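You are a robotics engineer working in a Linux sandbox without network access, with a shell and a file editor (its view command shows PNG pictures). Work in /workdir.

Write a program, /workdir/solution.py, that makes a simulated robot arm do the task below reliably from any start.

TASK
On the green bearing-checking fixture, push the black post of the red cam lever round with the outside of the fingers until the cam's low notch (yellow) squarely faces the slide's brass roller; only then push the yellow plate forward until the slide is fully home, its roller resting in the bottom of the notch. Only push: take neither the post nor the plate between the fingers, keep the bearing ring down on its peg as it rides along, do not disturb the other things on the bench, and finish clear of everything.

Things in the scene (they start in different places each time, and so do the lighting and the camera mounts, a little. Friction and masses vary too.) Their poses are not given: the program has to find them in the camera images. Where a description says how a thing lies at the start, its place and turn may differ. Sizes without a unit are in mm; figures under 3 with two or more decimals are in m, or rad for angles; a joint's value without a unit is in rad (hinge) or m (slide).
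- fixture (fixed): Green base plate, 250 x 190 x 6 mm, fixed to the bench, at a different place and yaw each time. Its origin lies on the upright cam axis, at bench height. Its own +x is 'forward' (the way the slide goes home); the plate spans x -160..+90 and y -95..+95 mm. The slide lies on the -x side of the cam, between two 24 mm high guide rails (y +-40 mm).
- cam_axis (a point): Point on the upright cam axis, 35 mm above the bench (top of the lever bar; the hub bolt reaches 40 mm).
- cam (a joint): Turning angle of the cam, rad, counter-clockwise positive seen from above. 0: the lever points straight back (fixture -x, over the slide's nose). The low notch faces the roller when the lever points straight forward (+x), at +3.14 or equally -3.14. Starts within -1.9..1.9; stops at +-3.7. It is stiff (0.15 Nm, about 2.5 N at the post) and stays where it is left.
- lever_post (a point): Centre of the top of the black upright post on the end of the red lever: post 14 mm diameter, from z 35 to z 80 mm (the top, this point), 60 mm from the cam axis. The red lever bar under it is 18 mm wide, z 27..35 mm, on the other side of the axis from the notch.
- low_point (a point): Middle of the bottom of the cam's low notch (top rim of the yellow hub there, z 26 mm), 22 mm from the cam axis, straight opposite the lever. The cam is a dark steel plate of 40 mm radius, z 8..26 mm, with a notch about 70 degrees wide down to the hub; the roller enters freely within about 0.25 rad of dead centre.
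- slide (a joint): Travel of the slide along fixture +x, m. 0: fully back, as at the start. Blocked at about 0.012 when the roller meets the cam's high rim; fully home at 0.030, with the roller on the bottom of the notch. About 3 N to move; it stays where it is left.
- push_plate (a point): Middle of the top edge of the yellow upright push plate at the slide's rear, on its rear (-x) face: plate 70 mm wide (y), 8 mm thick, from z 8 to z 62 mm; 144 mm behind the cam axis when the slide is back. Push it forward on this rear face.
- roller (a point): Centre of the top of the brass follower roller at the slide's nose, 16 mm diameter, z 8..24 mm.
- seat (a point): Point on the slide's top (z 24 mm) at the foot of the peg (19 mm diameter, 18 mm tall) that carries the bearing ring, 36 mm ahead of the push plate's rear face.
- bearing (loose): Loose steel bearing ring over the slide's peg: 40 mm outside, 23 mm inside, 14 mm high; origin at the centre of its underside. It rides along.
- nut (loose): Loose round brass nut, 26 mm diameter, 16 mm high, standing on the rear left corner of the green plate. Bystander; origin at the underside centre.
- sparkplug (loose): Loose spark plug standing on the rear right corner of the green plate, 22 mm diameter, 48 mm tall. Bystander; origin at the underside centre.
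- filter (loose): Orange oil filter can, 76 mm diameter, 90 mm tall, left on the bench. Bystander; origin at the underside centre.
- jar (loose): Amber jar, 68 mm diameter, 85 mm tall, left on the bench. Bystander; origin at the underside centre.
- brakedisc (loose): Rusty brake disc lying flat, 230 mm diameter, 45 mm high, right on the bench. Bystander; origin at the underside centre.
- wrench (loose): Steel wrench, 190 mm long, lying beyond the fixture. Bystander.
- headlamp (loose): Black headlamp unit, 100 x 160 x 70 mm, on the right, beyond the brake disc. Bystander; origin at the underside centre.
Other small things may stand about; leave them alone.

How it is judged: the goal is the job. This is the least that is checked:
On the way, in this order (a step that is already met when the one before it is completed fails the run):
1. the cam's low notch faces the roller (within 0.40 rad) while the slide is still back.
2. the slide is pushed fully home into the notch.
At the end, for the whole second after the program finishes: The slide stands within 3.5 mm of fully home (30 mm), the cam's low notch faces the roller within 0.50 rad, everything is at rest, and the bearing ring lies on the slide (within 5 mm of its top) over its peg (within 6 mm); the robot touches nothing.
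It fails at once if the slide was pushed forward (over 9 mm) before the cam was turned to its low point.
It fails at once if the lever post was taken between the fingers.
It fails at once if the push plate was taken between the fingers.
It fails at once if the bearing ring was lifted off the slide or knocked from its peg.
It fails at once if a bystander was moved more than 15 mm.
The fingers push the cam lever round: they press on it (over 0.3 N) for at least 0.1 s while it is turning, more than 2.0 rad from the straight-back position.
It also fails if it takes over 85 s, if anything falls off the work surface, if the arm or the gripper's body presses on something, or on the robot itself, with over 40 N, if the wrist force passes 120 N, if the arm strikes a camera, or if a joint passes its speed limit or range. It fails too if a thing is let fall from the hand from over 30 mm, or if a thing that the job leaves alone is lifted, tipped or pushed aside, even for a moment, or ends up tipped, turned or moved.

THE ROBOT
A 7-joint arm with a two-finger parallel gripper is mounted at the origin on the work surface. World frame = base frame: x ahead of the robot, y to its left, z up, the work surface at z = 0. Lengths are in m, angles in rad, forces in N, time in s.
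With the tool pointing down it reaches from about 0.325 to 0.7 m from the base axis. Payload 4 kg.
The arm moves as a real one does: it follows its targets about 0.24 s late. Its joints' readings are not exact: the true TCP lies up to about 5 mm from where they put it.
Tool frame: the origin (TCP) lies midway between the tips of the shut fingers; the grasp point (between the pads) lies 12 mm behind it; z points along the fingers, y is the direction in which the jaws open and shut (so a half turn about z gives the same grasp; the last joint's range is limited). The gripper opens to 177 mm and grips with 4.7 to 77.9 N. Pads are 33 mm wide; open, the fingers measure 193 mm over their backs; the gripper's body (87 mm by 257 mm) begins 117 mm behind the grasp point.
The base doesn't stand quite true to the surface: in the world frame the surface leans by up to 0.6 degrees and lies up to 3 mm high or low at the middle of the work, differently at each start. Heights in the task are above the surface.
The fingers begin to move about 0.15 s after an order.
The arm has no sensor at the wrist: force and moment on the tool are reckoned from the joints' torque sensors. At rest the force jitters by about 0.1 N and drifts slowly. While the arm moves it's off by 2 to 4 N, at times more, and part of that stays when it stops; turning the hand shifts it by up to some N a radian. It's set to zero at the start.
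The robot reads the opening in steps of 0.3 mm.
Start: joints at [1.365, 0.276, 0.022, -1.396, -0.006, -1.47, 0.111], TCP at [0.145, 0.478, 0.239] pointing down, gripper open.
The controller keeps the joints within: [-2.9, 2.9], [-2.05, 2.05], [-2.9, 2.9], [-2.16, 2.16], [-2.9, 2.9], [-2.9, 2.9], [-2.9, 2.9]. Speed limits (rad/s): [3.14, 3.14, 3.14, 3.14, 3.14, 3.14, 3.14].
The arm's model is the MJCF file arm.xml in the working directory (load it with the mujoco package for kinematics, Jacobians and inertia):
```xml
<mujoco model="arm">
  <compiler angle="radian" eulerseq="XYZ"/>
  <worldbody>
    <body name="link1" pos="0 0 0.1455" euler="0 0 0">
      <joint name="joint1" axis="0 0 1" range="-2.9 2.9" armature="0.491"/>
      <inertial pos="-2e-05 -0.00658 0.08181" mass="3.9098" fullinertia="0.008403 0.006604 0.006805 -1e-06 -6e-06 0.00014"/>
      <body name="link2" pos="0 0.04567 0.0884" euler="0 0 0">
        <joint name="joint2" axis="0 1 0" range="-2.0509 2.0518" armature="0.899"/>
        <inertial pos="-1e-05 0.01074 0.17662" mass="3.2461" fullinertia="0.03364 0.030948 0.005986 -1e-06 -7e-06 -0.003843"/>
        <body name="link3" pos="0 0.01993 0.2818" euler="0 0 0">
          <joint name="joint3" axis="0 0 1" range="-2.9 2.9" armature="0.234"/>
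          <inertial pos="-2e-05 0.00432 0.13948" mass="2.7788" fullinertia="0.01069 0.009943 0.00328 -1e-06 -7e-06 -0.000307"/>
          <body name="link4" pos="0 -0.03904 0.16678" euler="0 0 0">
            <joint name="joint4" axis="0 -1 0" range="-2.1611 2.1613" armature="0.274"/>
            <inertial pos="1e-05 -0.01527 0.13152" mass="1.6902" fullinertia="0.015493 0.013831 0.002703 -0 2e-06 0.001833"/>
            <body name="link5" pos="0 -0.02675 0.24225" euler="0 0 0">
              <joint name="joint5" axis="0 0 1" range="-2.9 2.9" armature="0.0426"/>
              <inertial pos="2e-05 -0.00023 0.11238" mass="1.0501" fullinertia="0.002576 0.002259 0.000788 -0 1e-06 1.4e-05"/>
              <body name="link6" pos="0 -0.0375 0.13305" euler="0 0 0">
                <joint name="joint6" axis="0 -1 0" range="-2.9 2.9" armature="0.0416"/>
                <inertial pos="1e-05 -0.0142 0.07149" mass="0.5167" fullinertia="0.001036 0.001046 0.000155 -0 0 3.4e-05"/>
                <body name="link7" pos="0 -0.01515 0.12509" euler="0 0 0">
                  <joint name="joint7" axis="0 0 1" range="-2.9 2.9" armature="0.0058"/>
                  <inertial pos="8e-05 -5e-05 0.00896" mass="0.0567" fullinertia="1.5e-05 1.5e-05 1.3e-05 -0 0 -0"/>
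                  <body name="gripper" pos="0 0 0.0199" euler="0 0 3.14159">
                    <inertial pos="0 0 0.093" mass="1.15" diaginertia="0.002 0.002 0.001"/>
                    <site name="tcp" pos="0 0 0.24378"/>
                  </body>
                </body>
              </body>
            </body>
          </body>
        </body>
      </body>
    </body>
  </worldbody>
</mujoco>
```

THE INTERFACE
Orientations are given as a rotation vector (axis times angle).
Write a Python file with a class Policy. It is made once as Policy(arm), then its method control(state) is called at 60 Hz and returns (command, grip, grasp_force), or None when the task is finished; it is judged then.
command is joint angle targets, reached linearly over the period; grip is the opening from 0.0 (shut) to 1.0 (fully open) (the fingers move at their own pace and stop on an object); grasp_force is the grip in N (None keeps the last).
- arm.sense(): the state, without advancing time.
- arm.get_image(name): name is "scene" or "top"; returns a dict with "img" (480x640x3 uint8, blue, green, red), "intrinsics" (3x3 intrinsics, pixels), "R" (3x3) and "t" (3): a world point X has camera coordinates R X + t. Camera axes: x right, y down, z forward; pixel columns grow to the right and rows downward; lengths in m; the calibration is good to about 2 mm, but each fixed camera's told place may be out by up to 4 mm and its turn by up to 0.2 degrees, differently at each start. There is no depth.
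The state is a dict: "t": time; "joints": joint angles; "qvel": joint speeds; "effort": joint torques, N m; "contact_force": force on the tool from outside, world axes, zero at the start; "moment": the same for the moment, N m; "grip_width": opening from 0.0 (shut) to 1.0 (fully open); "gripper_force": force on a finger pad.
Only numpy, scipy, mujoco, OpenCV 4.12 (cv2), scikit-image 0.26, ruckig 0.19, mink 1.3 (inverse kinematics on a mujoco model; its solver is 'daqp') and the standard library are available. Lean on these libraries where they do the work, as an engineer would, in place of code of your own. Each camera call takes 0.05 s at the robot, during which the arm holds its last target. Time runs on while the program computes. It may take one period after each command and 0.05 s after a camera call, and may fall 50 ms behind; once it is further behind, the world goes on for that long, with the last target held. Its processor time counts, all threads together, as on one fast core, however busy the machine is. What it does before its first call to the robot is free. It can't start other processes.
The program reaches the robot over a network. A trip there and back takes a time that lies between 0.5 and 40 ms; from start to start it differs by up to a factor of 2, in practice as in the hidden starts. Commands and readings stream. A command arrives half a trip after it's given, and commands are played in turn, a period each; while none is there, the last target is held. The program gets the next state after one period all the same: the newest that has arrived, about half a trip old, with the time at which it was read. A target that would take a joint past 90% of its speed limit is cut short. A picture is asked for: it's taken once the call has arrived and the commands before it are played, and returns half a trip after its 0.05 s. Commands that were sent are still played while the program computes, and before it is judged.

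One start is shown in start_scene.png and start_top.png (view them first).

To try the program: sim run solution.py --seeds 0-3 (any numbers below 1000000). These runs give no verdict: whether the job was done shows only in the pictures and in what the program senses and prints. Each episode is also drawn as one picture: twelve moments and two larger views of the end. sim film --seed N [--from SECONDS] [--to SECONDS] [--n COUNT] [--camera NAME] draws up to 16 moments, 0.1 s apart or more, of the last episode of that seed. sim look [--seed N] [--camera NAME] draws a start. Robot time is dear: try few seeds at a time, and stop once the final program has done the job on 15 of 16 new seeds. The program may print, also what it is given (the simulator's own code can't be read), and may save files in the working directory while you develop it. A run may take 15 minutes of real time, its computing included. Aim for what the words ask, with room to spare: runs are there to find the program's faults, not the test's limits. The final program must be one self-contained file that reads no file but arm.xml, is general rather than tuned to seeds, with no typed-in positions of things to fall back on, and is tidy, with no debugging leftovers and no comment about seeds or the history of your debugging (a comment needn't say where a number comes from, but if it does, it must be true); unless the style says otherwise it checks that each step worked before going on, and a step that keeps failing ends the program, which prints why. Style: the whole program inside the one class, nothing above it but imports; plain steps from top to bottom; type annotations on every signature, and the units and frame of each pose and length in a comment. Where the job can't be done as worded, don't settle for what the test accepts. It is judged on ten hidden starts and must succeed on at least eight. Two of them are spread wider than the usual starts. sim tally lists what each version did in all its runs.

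View /workdir/start_scene.png

View /workdir/start_top.png

```bash
cd /workdir; ls -la; cat arm.xml | head -50; sim --help; sim run --help; sim look --help; sim film --help; nproc
```

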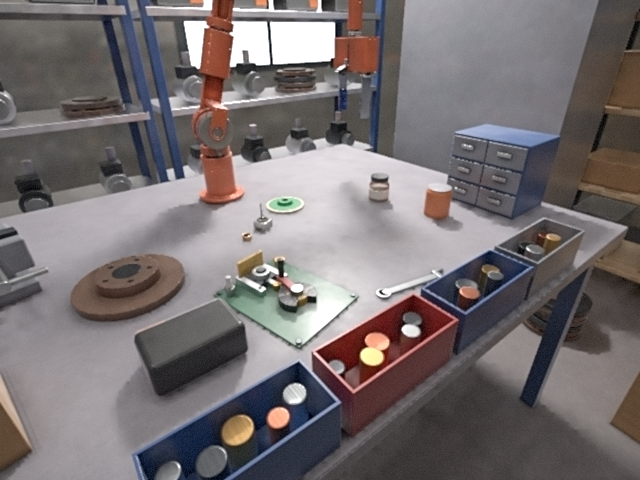

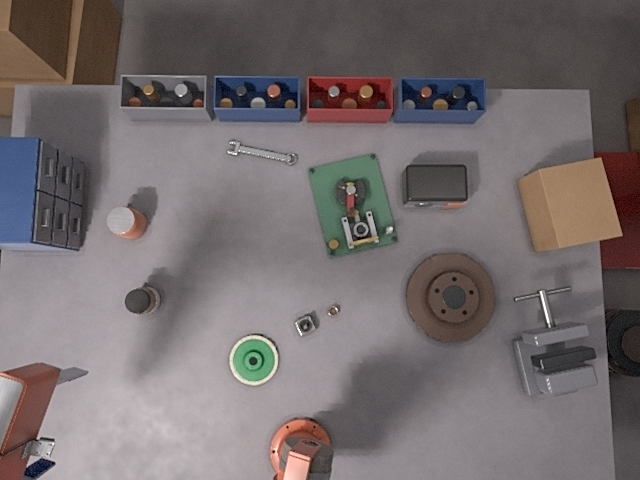

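```text
total 856
drwxr-xr-x  3 agent agent   4096 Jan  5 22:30 .
drwxr-xr-x 23 root  root    4096 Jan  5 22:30 ..
-rw-r--r--  1 agent agent   2416 Jan  1  1970 arm.xml
drwxr-xr-x  2 agent agent   4096 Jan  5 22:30 pics
-rw-r--r--  1 agent agent 451610 Jan  1  1970 start_scene.png
-rw-r--r--  1 agent agent 404262 Jan  1  1970 start_top.png
<mujoco model="arm">
  <compiler angle="radian" eulerseq="XYZ"/>
  <worldbody>
    <body name="link1" pos="0 0 0.1455" euler="0 0 0">
      <joint name="joint1" axis="0 0 1" range="-2.9 2.9" armature="0.491"/>
      <inertial pos="-2e-05 -0.00658 0.08181" mass="3.9098" fullinertia="0.008403 0.006604 0.006805 -1e-06 -6e-06 0.00014"/>
      <body name="link2" pos="0 0.04567 0.0884" euler="0 0 0">
        <joint name="joint2" axis="0 1 0" range="-2.0509 2.0518" armature="0.899"/>
        <inertial pos="-1e-05 0.01074 0.17662" mass="3.2461" fullinertia="0.03364 0.030948 0.005986 -1e-06 -7e-06 -0.003843"/>
        <body name="link3" pos="0 0.01993 0.2818" euler="0 0 0">
          <joint name="joint3" axis="0 0 1" range="-2.9 2.9" armature="0.234"/>
          <inertial pos="-2e-05 0.00432 0.13948" mass="2.7788" fullinertia="0.01069 0.009943 0.00328 -1e-06 -7e-06 -0.000307"/>
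          <body name="link4" pos="0 -0.03904 0.16678" euler="0 0 0">
            <joint name="joint4" axis="0 -1 0" range="-2.1611 2.1613" armature="0.274"/>
            <inertial pos="1e-05 -0.01527 0.13152" mass="1.6902" fullinertia="0.015493 0.013831 0.002703 -0 2e-06 0.001833"/>
            <body name="link5" pos="0 -0.02675 0.24225" euler="0 0 0">
              <joint name="joint5" axis="0 0 1" range="-2.9 2.9" armature="0.0426"/>
              <inertial pos="2e-05 -0.00023 0.11238" mass="1.0501" fullinertia="0.002576 0.002259 0.000788 -0 1e-06 1.4e-05"/>
              <body name="link6" pos="0 -0.0375 0.13305" euler="0 0 0">
                <joint name="joint6" axis="0 -1 0" range="-2.9 2.9" armature="0.0416"/>
                <inertial pos="1e-05 -0.0142 0.07149" mass="0.5167" fullinertia="0.001036 0.001046 0.000155 -0 0 3.4e-05"/>
                <body name="link7" pos="0 -0.01515 0.12509" euler="0 0 0">
                  <joint name="joint7" axis="0 0 1" range="-2.9 2.9" armature="0.0058"/>
                  <inertial pos="8e-05 -5e-05 0.00896" mass="0.0567" fullinertia="1.5e-05 1.5e-05 1.3e-05 -0 0 -0"/>
                  <body name="gripper" pos="0 0 0.0199" euler="0 0 3.14159">
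                    <inertial pos="0 0 0.093" mass="1.15" diaginertia="0.002 0.002 0.001"/>
                    <site name="tcp" pos="0 0 0.24378"/>
                  </body>
                </body>
              </body>
            </body>
          </body>
        </body>
      </body>
    </body>
  </worldbody>
</mujoco>usage: sim [-h] {run,look,film,tally} ...

positional arguments:
  {run,look,film,tally}

options:
  -h, --help            show this help message and exit
usage: sim run [-h] [--seeds SEEDS] [--film] program

positional arguments:
  program

options:
  -h, --help     show this help message and exit
  --seeds SEEDS
  --film
usage: sim look [-h] [--seed SEED] [--camera CAMERA]

options:
  -h, --help       show this help message and exit
  --seed SEED
  --camera CAMERA
usage: sim film [-h] [--seed SEED] [--from START] [--to STOP] [--n N]
                [--camera CAMERA]

options:
  -h, --help       show this help message and exit
  --seed SEED
  --from START
  --to STOP
  --n N
  --camera CAMERA
4
```

```bash
cd /workdir; for s in 0 1 2; do sim look --seed $s; done; ls pics; python -c "
import cv2,numpy as np
a=cv2.imread('start_top.png')[140:270,290:420];b=cv2.imread('start_scene.png')[230:360,205:365]
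cv2.imwrite('z.png',np.hstack([cv2.resize(x,None,fx=6,fy=6,interpolation=cv2.INTER_CUBIC) for x in (a,b)]))"
```

View /workdir/z.png

```text
picture: /workdir/pics/look_1.png
picture: /workdir/pics/look_2.png
picture: /workdir/pics/look_3.png
look_1.png
look_2.png
look_3.png
```

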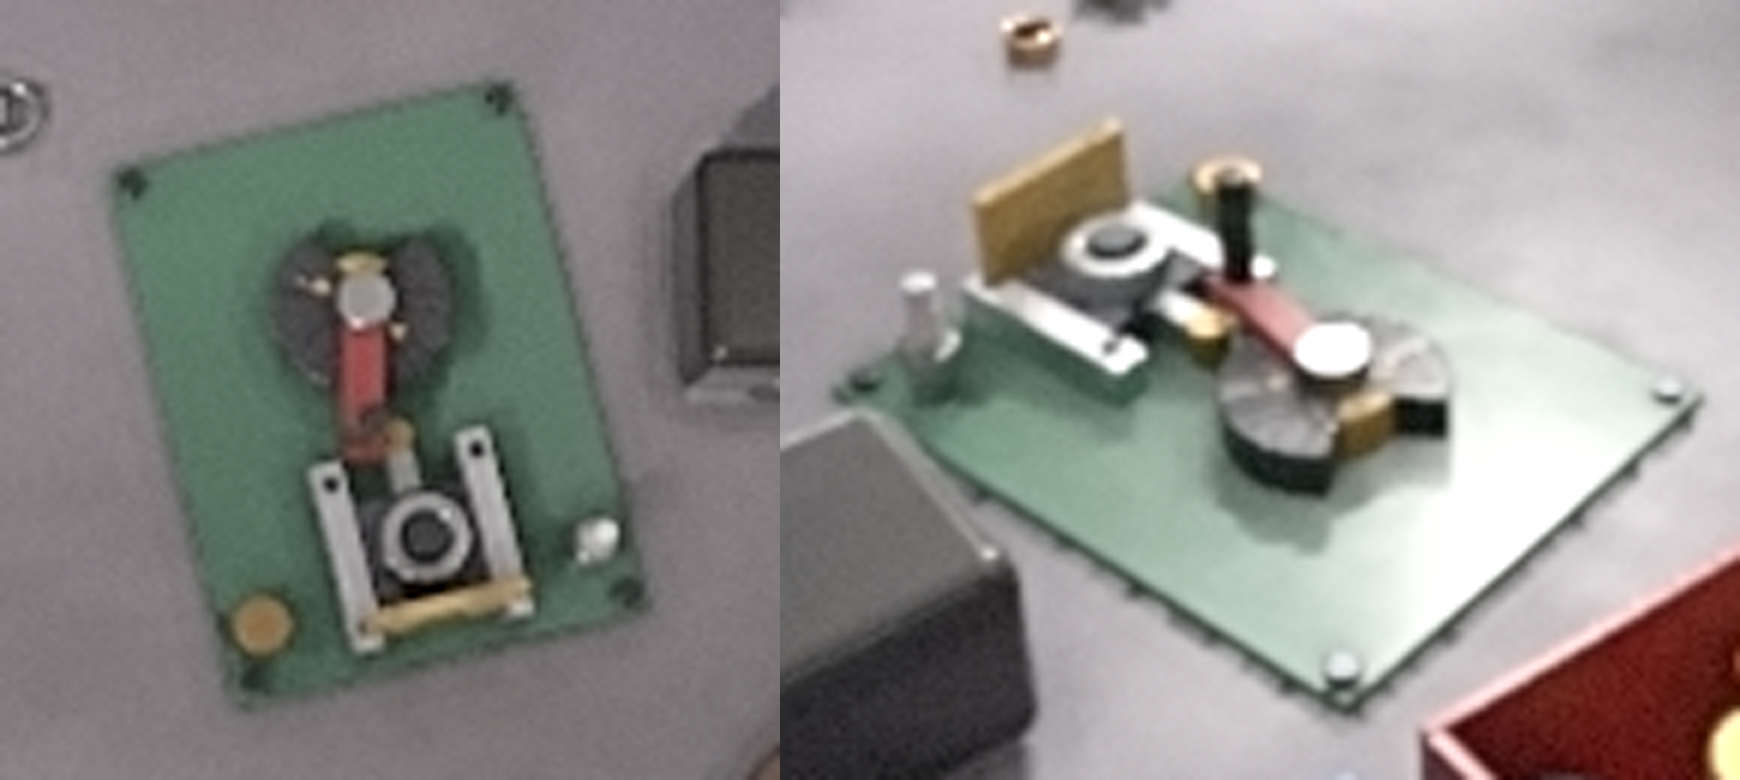

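View /workdir/pics/look_1.png

View /workdir/pics/look_2.png

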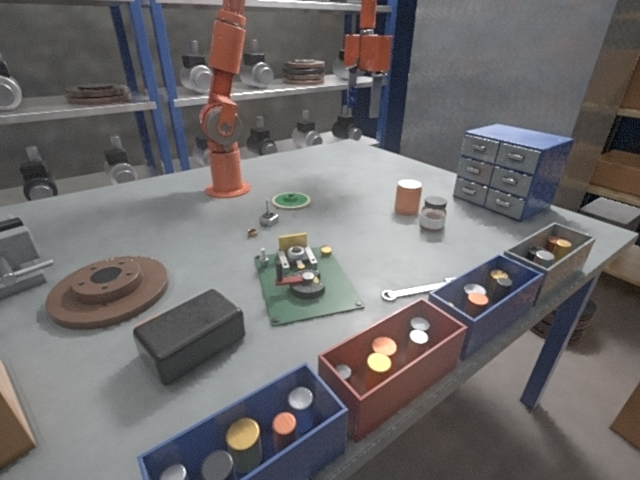

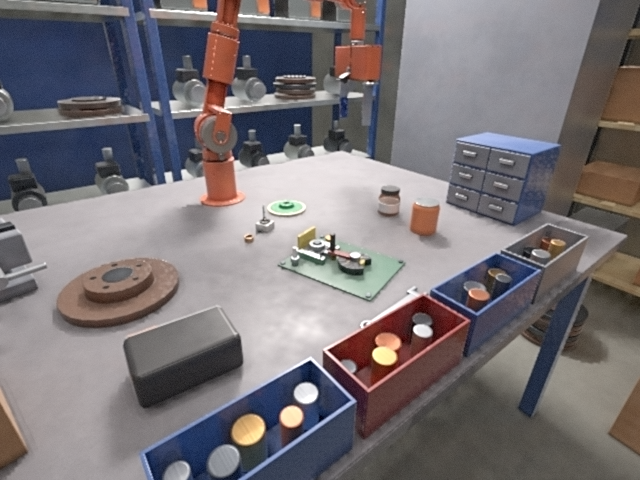

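```bash
cd /workdir; mkdir -p data; cat > cap.py <<'E'
import pickle,time,numpy as np
class Policy:
    def __init__(s,arm): s.arm=arm
    def control(s,st):
        d={n:[s.arm.get_image(n) for _ in range(2)] for n in('top','scene')}
        d['st']=st
        pickle.dump(d,open('data/c%d.pkl'%time.time_ns(),'wb'))
        for n in('top','scene'):
            c=d[n][0];print(n,np.round(-c['R'].T@c['t'],3),c['intrinsics'][0],np.round(c['R'][2],3))
        print(st)
        return None
E
time sim run cap.py --seeds 0-7; ls data pics
```

```text
seed 0: ran (1.55 s)
  peaks (forces smoothed over 0.04 s; joint_speed as a share of its limit): {'wrist_N': 0.58, 'joint_speed': 0.0}
  printed:
    top [ 0.389 -0.021  1.207] [455.81983114   0.         308.18103431] [ 0.147  0.003 -0.989]
    scene [ 1.152 -0.448  0.49 ] [361.62121066   0.         317.98703651] [-0.704  0.516 -0.488]
    {'t': 0.0, 'joints': array([ 1.36667122,  0.27975077,  0.02607866, -1.4000715 , -0.00610916,
           -1.46782922,  0.11186827]), 'qvel': array([-0.00179678,  0.00111101, -0.00214337, -0.00265552,  0.00106142,
            0.00372394,  0.0007234 ]), 'effort': array([ -0.060768  , -21.75594642,  -0.97915083,  11.71970092,
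            -1.62915032,  -0.02819974,   0.02214998]), 'contact_force': array([0., 0., 0.]), 'moment': array([-0.00164018, -0.00106093, -0.00246709]), 'gripper_force': 0.0, 'grip_width': 1.0000845546786923}
seed 1: ran (1.54 s)
  peaks (forces smoothed over 0.04 s; joint_speed as a share of its limit): {'wrist_N': 0.19, 'joint_speed': 0.0}
  printed:
    top [ 0.384 -0.004  1.228] [455.81983114   0.         308.18103431] [ 0.148 -0.001 -0.989]
    scene [ 1.158 -0.467  0.449] [361.62121066   0.         317.98703651] [-0.709  0.547 -0.445]
    {'t': 0.0, 'joints': array([ 1.36684324,  0.27573771,  0.02615143, -1.40014825, -0.0040157 ,
           -1.46988852,  0.11107106]), 'qvel': array([ 0.0007275 , -0.00076503,  0.00556038,  0.0015648 ,  0.00066382,
            0.00088256,  0.00031818]), 'effort': array([-1.83343464e-01, -2.86329514e+01, -8.24377851e-01,  1.17605792e+01,
           -1.02863874e+00,  2.56294931e-02,  1.21362636e-02]), 'contact_force': array([0., 0., 0.]), 'moment': array([ 0.00243455, -0.00557015,  0.00164798]), 'gripper_force': 0.0, 'grip_width': 1.0000845546786923}
seed 2: ran (1.55 s)
  peaks (forces smoothed over 0.04 s; joint_speed as a share of its limit): {'wrist_N': 0.01, 'joint_speed': 0.0}
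  printed:
    top [0.381 0.005 1.229] [455.81983114   0.         308.18103431] [ 0.152 -0.018 -0.988]
    scene [ 1.171 -0.444  0.476] [361.62121066   0.         317.98703651] [-0.719  0.499 -0.483]
    {'t': 0.0, 'joints': array([ 1.36607408,  0.27573561,  0.02605279, -1.40015704, -0.0061284 ,
           -1.4677052 ,  0.11227704]), 'qvel': array([ 0.00163154,  0.0007001 ,  0.00174321, -0.00213746,  0.00078529,
            0.00091046,  0.00056243]), 'effort': array([ 1.41138998e-01, -2.89482949e+01, -9.34764363e-01,  1.17319725e+01,
           -1.60370943e+00,  7.80122583e-03, -2.18403790e-03]), 'contact_force': array([0., 0., 0.]), 'moment': array([ 0.00061313,  0.00319876, -0.00174216]), 'gripper_force': 0.0, 'grip_width': 1.0000845546786923}
seed 3: ran (1.56 s)
  peaks (forces smoothed over 0.04 s; joint_speed as a share of its limit): {'wrist_N': 0.13, 'joint_speed': 0.0}
  printed:
    top [ 0.384 -0.007  1.227] [455.81983114   0.         308.18103431] [ 0.131  0.014 -0.991]
    scene [ 1.166 -0.458  0.482] [361.62121066   0.         317.98703651] [-0.706  0.511 -0.49 ]
    {'t': 0.0, 'joints': array([ 1.36309893,  0.27573466,  0.02604597, -1.39631719, -0.00412318,
           -1.46779473,  0.11321435]), 'qvel': array([ 0.0026572 ,  0.00125771,  0.00128457, -0.00061573,  0.00148905,
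           -0.00170556,  0.00039445]), 'effort': array([ 3.41286073e-01, -2.88749198e+01, -5.43700620e-01,  1.54183694e+01,
           -9.45065834e-01,  6.60015022e-02,  2.62844471e-02]), 'contact_force': array([0., 0., 0.]), 'moment': array([-0.0016203 , -0.00225251, -0.00344448]), 'gripper_force': 0.0, 'grip_width': 1.0000845546786923}
seed 4: ran (1.54 s)
  peaks (forces smoothed over 0.04 s; joint_speed as a share of its limit): {'wrist_N': 0.17, 'joint_speed': 0.0}
  printed:
    top [ 0.382 -0.015  1.235] [455.81983114   0.         308.18103431] [ 0.152  0.014 -0.988]
    scene [ 1.171 -0.43   0.477] [361.62121066   0.         317.98703651] [-0.73   0.508 -0.456]
    {'t': 0.0, 'joints': array([ 1.3667758 ,  0.27982137,  0.02607299, -1.39633599, -0.00401844,
           -1.4684654 ,  0.11137136]), 'qvel': array([-0.00017506, -0.00144395, -0.00059173,  0.00101217,  0.00120844,
           -0.00037974,  0.00048499]), 'effort': array([-1.03062259e-01, -2.14911316e+01, -1.02399875e+00,  1.54584914e+01,
           -1.03516719e+00,  1.13521040e-01, -5.49432765e-03]), 'contact_force': array([0., 0., 0.]), 'moment': array([ 0.00639784, -0.00459519,  0.00687055]), 'gripper_force': 0.0, 'grip_width': 1.0000845546786923}
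seed 5: ran (1.55 s)
  peaks (forces smoothed over 0.04 s; joint_speed as a share of its limit): {'wrist_N': 0.01, 'joint_speed': 0.0}
  printed:
    top [ 0.383 -0.003  1.217] [455.81983114   0.         308.18103431] [ 0.142 -0.01  -0.99 ]
    scene [ 1.158 -0.463  0.472] [361.62121066   0.         317.98703651] [-0.703  0.538 -0.465]
    {'t': 0.0, 'joints': array([ 1.36652673,  0.2798418 ,  0.02607063, -1.39634376, -0.00612506,
           -1.4678694 ,  0.11190125]), 'qvel': array([-0.00143387, -0.0023885 ,  0.00092785,  0.00058596,  0.0011297 ,
           -0.00298423, -0.00171983]), 'effort': array([-5.63230028e-02, -2.18265947e+01, -9.82278449e-01,  1.53718222e+01,
           -1.61858943e+00, -1.08840508e-02,  1.78502940e-02]), 'contact_force': array([0., 0., 0.]), 'moment': array([-0.00054069,  0.00144726,  0.00231997]), 'gripper_force': 0.0, 'grip_width': 1.0000845546786923}
seed 6: ran (1.56 s)
  peaks (forces smoothed over 0.04 s; joint_speed as a share of its limit): {'wrist_N': 0.24, 'joint_speed': 0.0}
  printed:
    top [ 0.419 -0.021  1.222] [455.81983114   0.         308.18103431] [ 0.123  0.001 -0.992]
    scene [ 1.157 -0.454  0.48 ] [361.62121066   0.         317.98703651] [-0.705  0.531 -0.47 ]
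    {'t': 0.0, 'joints': array([ 1.36685281,  0.27982635,  0.02618017, -1.39633593, -0.00609872,
           -1.46800933,  0.11147291]), 'qvel': array([ 0.0006697 , -0.00148954, -0.00021026,  0.00180461,  0.00116885,
           -0.00136698,  0.00100203]), 'effort': array([-1.33624706e-01, -2.15679088e+01, -8.49597762e-01,  1.54271491e+01,
           -1.63889188e+00,  4.06991155e-02,  2.68617945e-03]), 'contact_force': array([0., 0., 0.]), 'moment': array([0.00281469, 0.0010243 , 0.00130547]), 'gripper_force': 0.0, 'grip_width': 1.0000845546786923}
seed 7: ran (1.55 s)
  peaks (forces smoothed over 0.04 s; joint_speed as a share of its limit): {'wrist_N': 0.01, 'joint_speed': 0.0}
  printed:
    top [ 0.365 -0.023  1.211] [455.81983114   0.         308.18103431] [ 0.162  0.025 -0.986]
    scene [ 1.145 -0.468  0.453] [361.62121066   0.         317.98703651] [-0.706  0.538 -0.46 ]
    {'t': 0.0, 'joints': array([ 1.36479948,  0.27573591,  0.02600462, -1.39632286, -0.00404159,
           -1.46775641,  0.11283525]), 'qvel': array([-0.00078495, -0.00023519,  0.00241089, -0.00123203,  0.00110539,
            0.00071326, -0.00098956]), 'effort': array([ 1.40625713e-01, -2.90374032e+01, -8.63062625e-01,  1.54216192e+01,
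           -1.00081529e+00,  1.57596251e-02,  1.34497962e-02]), 'contact_force': array([0., 0., 0.]), 'moment': array([-0.00343582,  0.00230092,  0.00623332]), 'gripper_force': 0.0, 'grip_width': 1.0000845546786923}
8 run
data:
c1799188620395559592.pkl
c1799188620403742938.pkl
c1799188620497065445.pkl
c1799188621377021454.pkl
c1799188625172987179.pkl
c1799188625190001812.pkl
c1799188625533627757.pkl
c1799188626311004543.pkl

pics:
look_1.png
look_2.png
look_3.png

real	0m9.976s
user	0m0.016s
sys	0m0.016s
```

```bash
cd /workdir; cat > rect.py <<'E'
import pickle,glob,cv2,numpy as np
T=[]
for f in sorted(glob.glob('data/c*.pkl')):
    d=pickle.load(open(f,'rb'));c=d['top'][0]
    x,y=np.meshgrid(np.arange(.78,.30,-.001),np.arange(.24,-.24,-.001),indexing='ij')
    P=np.stack([x,y,0*x+.006],-1)@c['R'].T+c['t'];p=P@c['intrinsics'].T;p=(p[...,:2]/p[...,2:]).astype('f4')
    T.append(cv2.remap(c['img'],p,None,cv2.INTER_CUBIC))
cv2.imwrite('z.png',np.vstack([np.hstack(T[:4]),np.hstack(T[4:8])]))
print(c['intrinsics'],d['scene'][0]['intrinsics'],c.keys())
E
python rect.py
```

View /workdir/z.png

```text
[[455.81983114   0.         308.18103431]
 [  0.         455.81983114 234.87813561]
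 [  0.           0.           1.        ]] [[361.62121066   0.         317.98703651]
 [  0.         361.62121066 236.17608078]
 [  0.           0.           1.        ]] dict_keys(['img', 'intrinsics', 'R', 't'])
```

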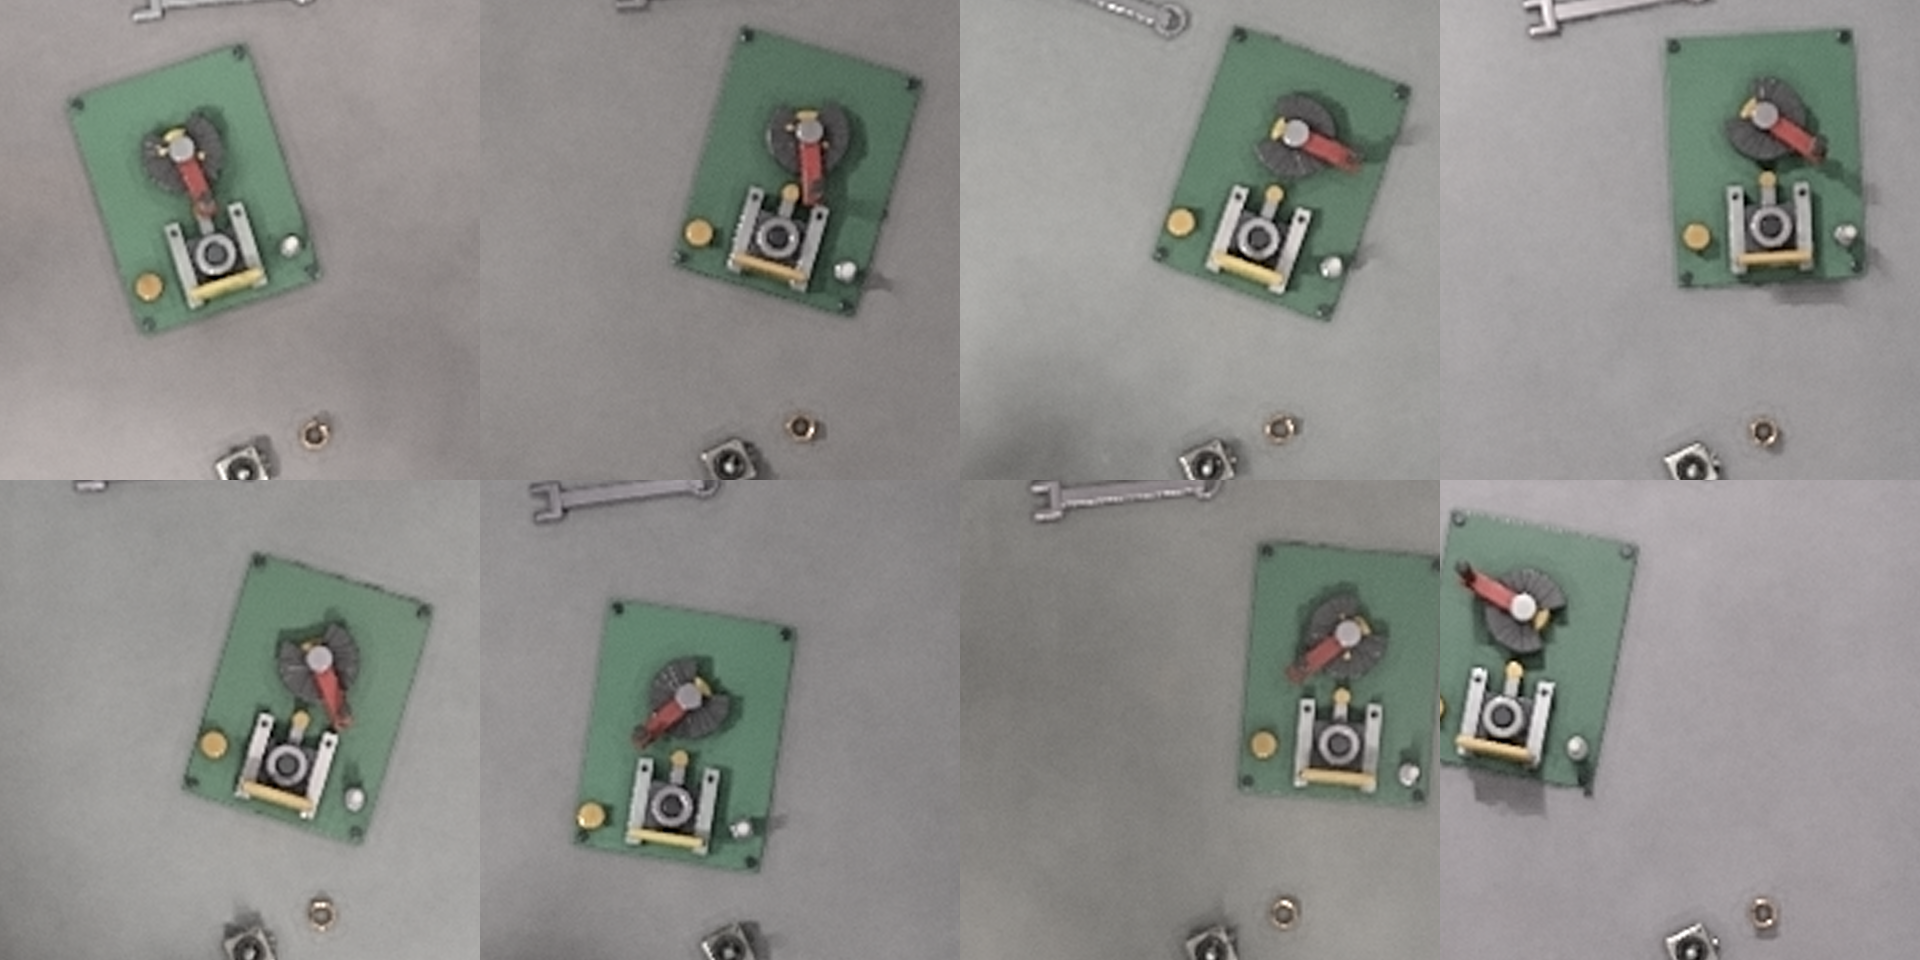

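```bash
cd /workdir; cat > grip.py <<'E'
import pickle,numpy as np,mujoco,mink
from scipy.spatial.transform import Rotation as Ro
class Policy:
    def __init__(s,arm):
        s.arm=arm;s.m=mujoco.MjModel.from_xml_path('arm.xml');s.c=mink.Configuration(s.m)
        s.t=mink.FrameTask('tcp','site',1,1);s.p=mink.PostureTask(s.m,1e-3);s.g=s.run();s.log=[]
    def go(s,a,b,T):
        for u in np.r_[np.linspace(0,1,int(T*60)),np.ones(50)]:
            p=a+(b-a)*u*u*(3-2*u)
            s.t.set_target(mink.SE3.from_rotation_and_translation(mink.SO3.from_rpy_radians(np.pi,0,p[3]),p[:3]))
            for i in range(2): s.c.integrate_inplace(mink.solve_ik(s.c,[s.t,s.p],1,'daqp',1e-6),1)
            s.log.append((p,s.c.q.copy(),s.st))
            yield s.c.q.copy(),0.,20
    def run(s):
        s.c.update(s.st['joints']);s.p.set_target(s.st['joints'])
        T=s.c.get_transform_frame_to_world('tcp','site');print(T.as_matrix())
        a=np.r_[T.translation(),T.rotation().compute_yaw_radians()];print(a)
        b=np.array([.68,-.22,.25,a[3]-1.67]);c=b+[0,0,0,1.57]
        I=[]
        for u,v,T in((a,b,3),(b,c,1.5)):
            yield from s.go(u,v,T)
            I.append({n:s.arm.get_image(n) for n in('top','scene')})
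        pickle.dump((I,s.log),open('data/grip.pkl','wb'))
    def control(s,st):
        s.st=st;return next(s.g,None)
E
sim run grip.py --seeds 0; python -c "
import cv2,numpy as np,pickle
np.set_printoptions(precision=4,suppress=True,linewidth=200)
I,L=pickle.load(open('data/grip.pkl','rb'))
cv2.imwrite('z.png',np.hstack([cv2.resize(i['scene']['img'][0:240,160:400],None,fx=4,fy=4,interpolation=cv2.INTER_CUBIC) for i in I]))
for p,q,s in L[::12]:print(round(s['t'],2),s['joints']-q,s['contact_force'],round(s['grip_width'],3))
"; for s in $(seq 20 43); do sim look --seed $s --camera top >/dev/null; done; python -c "
import cv2,numpy as np
T=[cv2.imread('pics/look_%d.png'%i)[70:330,150:470] for i in range(4,28)]
cv2.imwrite('z2.png',np.vstack([np.hstack(T[i:i+6]) for i in range(0,24,6)]))"
```

View /workdir/z.png

View /workdir/z2.png

```text
seed 0: ran (7.72 s)
  peaks (forces smoothed over 0.04 s; joint_speed as a share of its limit): {'wrist_N': 1.0, 'joint_speed': 0.49}
  printed:
    [[ 2.86192791e-01  9.58169603e-01 -2.16776201e-03  1.42735103e-01]
     [ 9.58152927e-01 -2.86200640e-01 -5.67111966e-03  4.78484537e-01]
     [-6.05430935e-03 -4.54013954e-04 -9.99981569e-01  2.34943578e-01]
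     [ 0.00000000e+00  0.00000000e+00  0.00000000e+00  1.00000000e+00]]
    [0.1427351  0.47848454 0.23494358 1.28053979]
seed 0 drawn, picture: /workdir/pics/film_9_0.png
1 run
0.0 [-0.0017  0.0051  0.0013  0.007   0.0007 -0.0079 -0.0006] [0. 0. 0.] 1.0
0.19 [ 0.0071  0.0178  0.0128  0.0214 -0.0028 -0.0094 -0.0019] [-0.1191  0.2814 -0.2962] 0.987
0.39 [ 0.0285  0.0384  0.036   0.0471 -0.0106 -0.0116 -0.0025] [-0.7781 -0.0863 -0.1919] 0.785
0.59 [ 0.0498  0.0528  0.0594  0.0654 -0.0118 -0.0129  0.0016] [-0.326   0.9613 -2.0978] 0.561
0.79 [ 0.074   0.0544  0.0821  0.0654 -0.0098 -0.0098  0.0144] [ 0.1859  1.4367 -0.6715] 0.334
0.99 [ 0.1039  0.0382  0.102   0.0447 -0.0086 -0.0041  0.0347] [ 2.1252  0.6268 -1.1544] 0.109
1.19 [ 0.143   0.0023  0.1124  0.0054 -0.0141  0.0014  0.0619] [ 2.0858  0.2384 -0.8212] 0.003
1.39 [ 0.1956 -0.0495  0.0982 -0.0491 -0.029   0.0093  0.0842] [ 2.7405 -0.3016 -1.7802] 0.003
1.59 [ 0.2506 -0.0968  0.0516 -0.1064 -0.0429  0.0201  0.0808] [ 3.5011 -1.246  -0.7902] 0.003
1.79 [ 0.2786 -0.1266 -0.0067 -0.1575 -0.0423  0.0383  0.0424] [ 4.4121 -2.6076 -1.1487] 0.003
1.99 [ 0.2693 -0.1415 -0.0579 -0.2021 -0.0266  0.0605 -0.0138] [ 5.169  -3.8709 -1.404 ] 0.003
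2.19 [ 0.2367 -0.1474 -0.0928 -0.2384 -0.      0.0834 -0.067 ] [ 5.2898 -5.184  -0.5514] 0.003
2.39 [ 0.1936 -0.1487 -0.1201 -0.2654  0.0366  0.107  -0.0986] [ 4.6782 -5.9197 -1.7165] 0.003
2.59 [ 0.1447 -0.1465 -0.1443 -0.2813  0.0761  0.1292 -0.1034] [ 5.6793 -6.5602 -1.0073] 0.003
2.79 [ 0.0883 -0.1352 -0.1645 -0.2755  0.1179  0.1408 -0.0795] [ 5.0066 -7.5327 -0.746 ] 0.003
2.99 [ 0.0357 -0.0808 -0.1316 -0.1725  0.1099  0.0957 -0.035 ] [ 5.4666 -7.6857 -1.0317] 0.003
3.19 [ 0.0049 -0.0244 -0.0407 -0.0506  0.0341  0.0288 -0.006 ] [ 5.7958 -8.8658 -1.369 ] 0.003
3.39 [-0.0009 -0.0074 -0.0103 -0.0128  0.0084  0.0072 -0.0002] [ 5.1419 -8.5632 -0.6748] 0.003
3.59 [ 0.0006 -0.002  -0.0024 -0.0031  0.002   0.0018  0.0004] [ 4.5565 -8.1045 -0.7969] 0.003
3.79 [ 0.0021 -0.0005 -0.0005 -0.0008  0.0005  0.0005  0.0004] [ 4.631  -8.6842 -1.1227] 0.003
4.12 [ 0.0014  0.0007 -0.0036  0.0011  0.0032 -0.0002  0.054 ] [ 4.7388 -8.4982 -1.0287] 0.003
4.32 [ 0.0024  0.0033 -0.0128  0.0051  0.0106 -0.0011  0.1887] [ 5.0747 -7.7386 -1.5765] 0.003
4.52 [ 0.004   0.0073 -0.0215  0.0114  0.0178 -0.0025  0.309 ] [ 4.8969 -7.3427 -0.6792] 0.003
4.72 [ 0.0053  0.012  -0.0275  0.0145  0.0225 -0.0041  0.3797] [ 4.8395 -5.1529 -0.1474] 0.003
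4.92 [ 0.006   0.0138 -0.0298  0.0154  0.0242 -0.0058  0.3926] [ 4.6459 -3.1972 -1.0274] 0.003
5.12 [ 0.0057  0.0133 -0.0275  0.0147  0.0221 -0.0056  0.3399] [ 2.7757 -2.0525 -0.7649] 0.003
5.32 [ 0.0042  0.0116 -0.0197  0.0121  0.0157 -0.0051  0.2312] [ 2.1267 -0.5984 -1.4583] 0.003
5.52 [ 0.0016  0.0091 -0.0075  0.0079  0.006  -0.0042  0.0817] [ 0.8605 -0.6445 -0.9193] 0.003
5.72 [ 0.0003  0.0072 -0.0018  0.0049  0.0014 -0.003   0.0144] [ 0.6151 -0.3502 -1.4526] 0.003
5.92 [ 0.0001  0.0026 -0.0004  0.0019  0.0003 -0.0012  0.0013] [ 0.5405 -0.1509 -1.2325] 0.003
6.12 [ 0.      0.0006 -0.0001  0.0006  0.0001 -0.0005 -0.0005] [ 0.4325  0.201  -1.5755] 0.003
```

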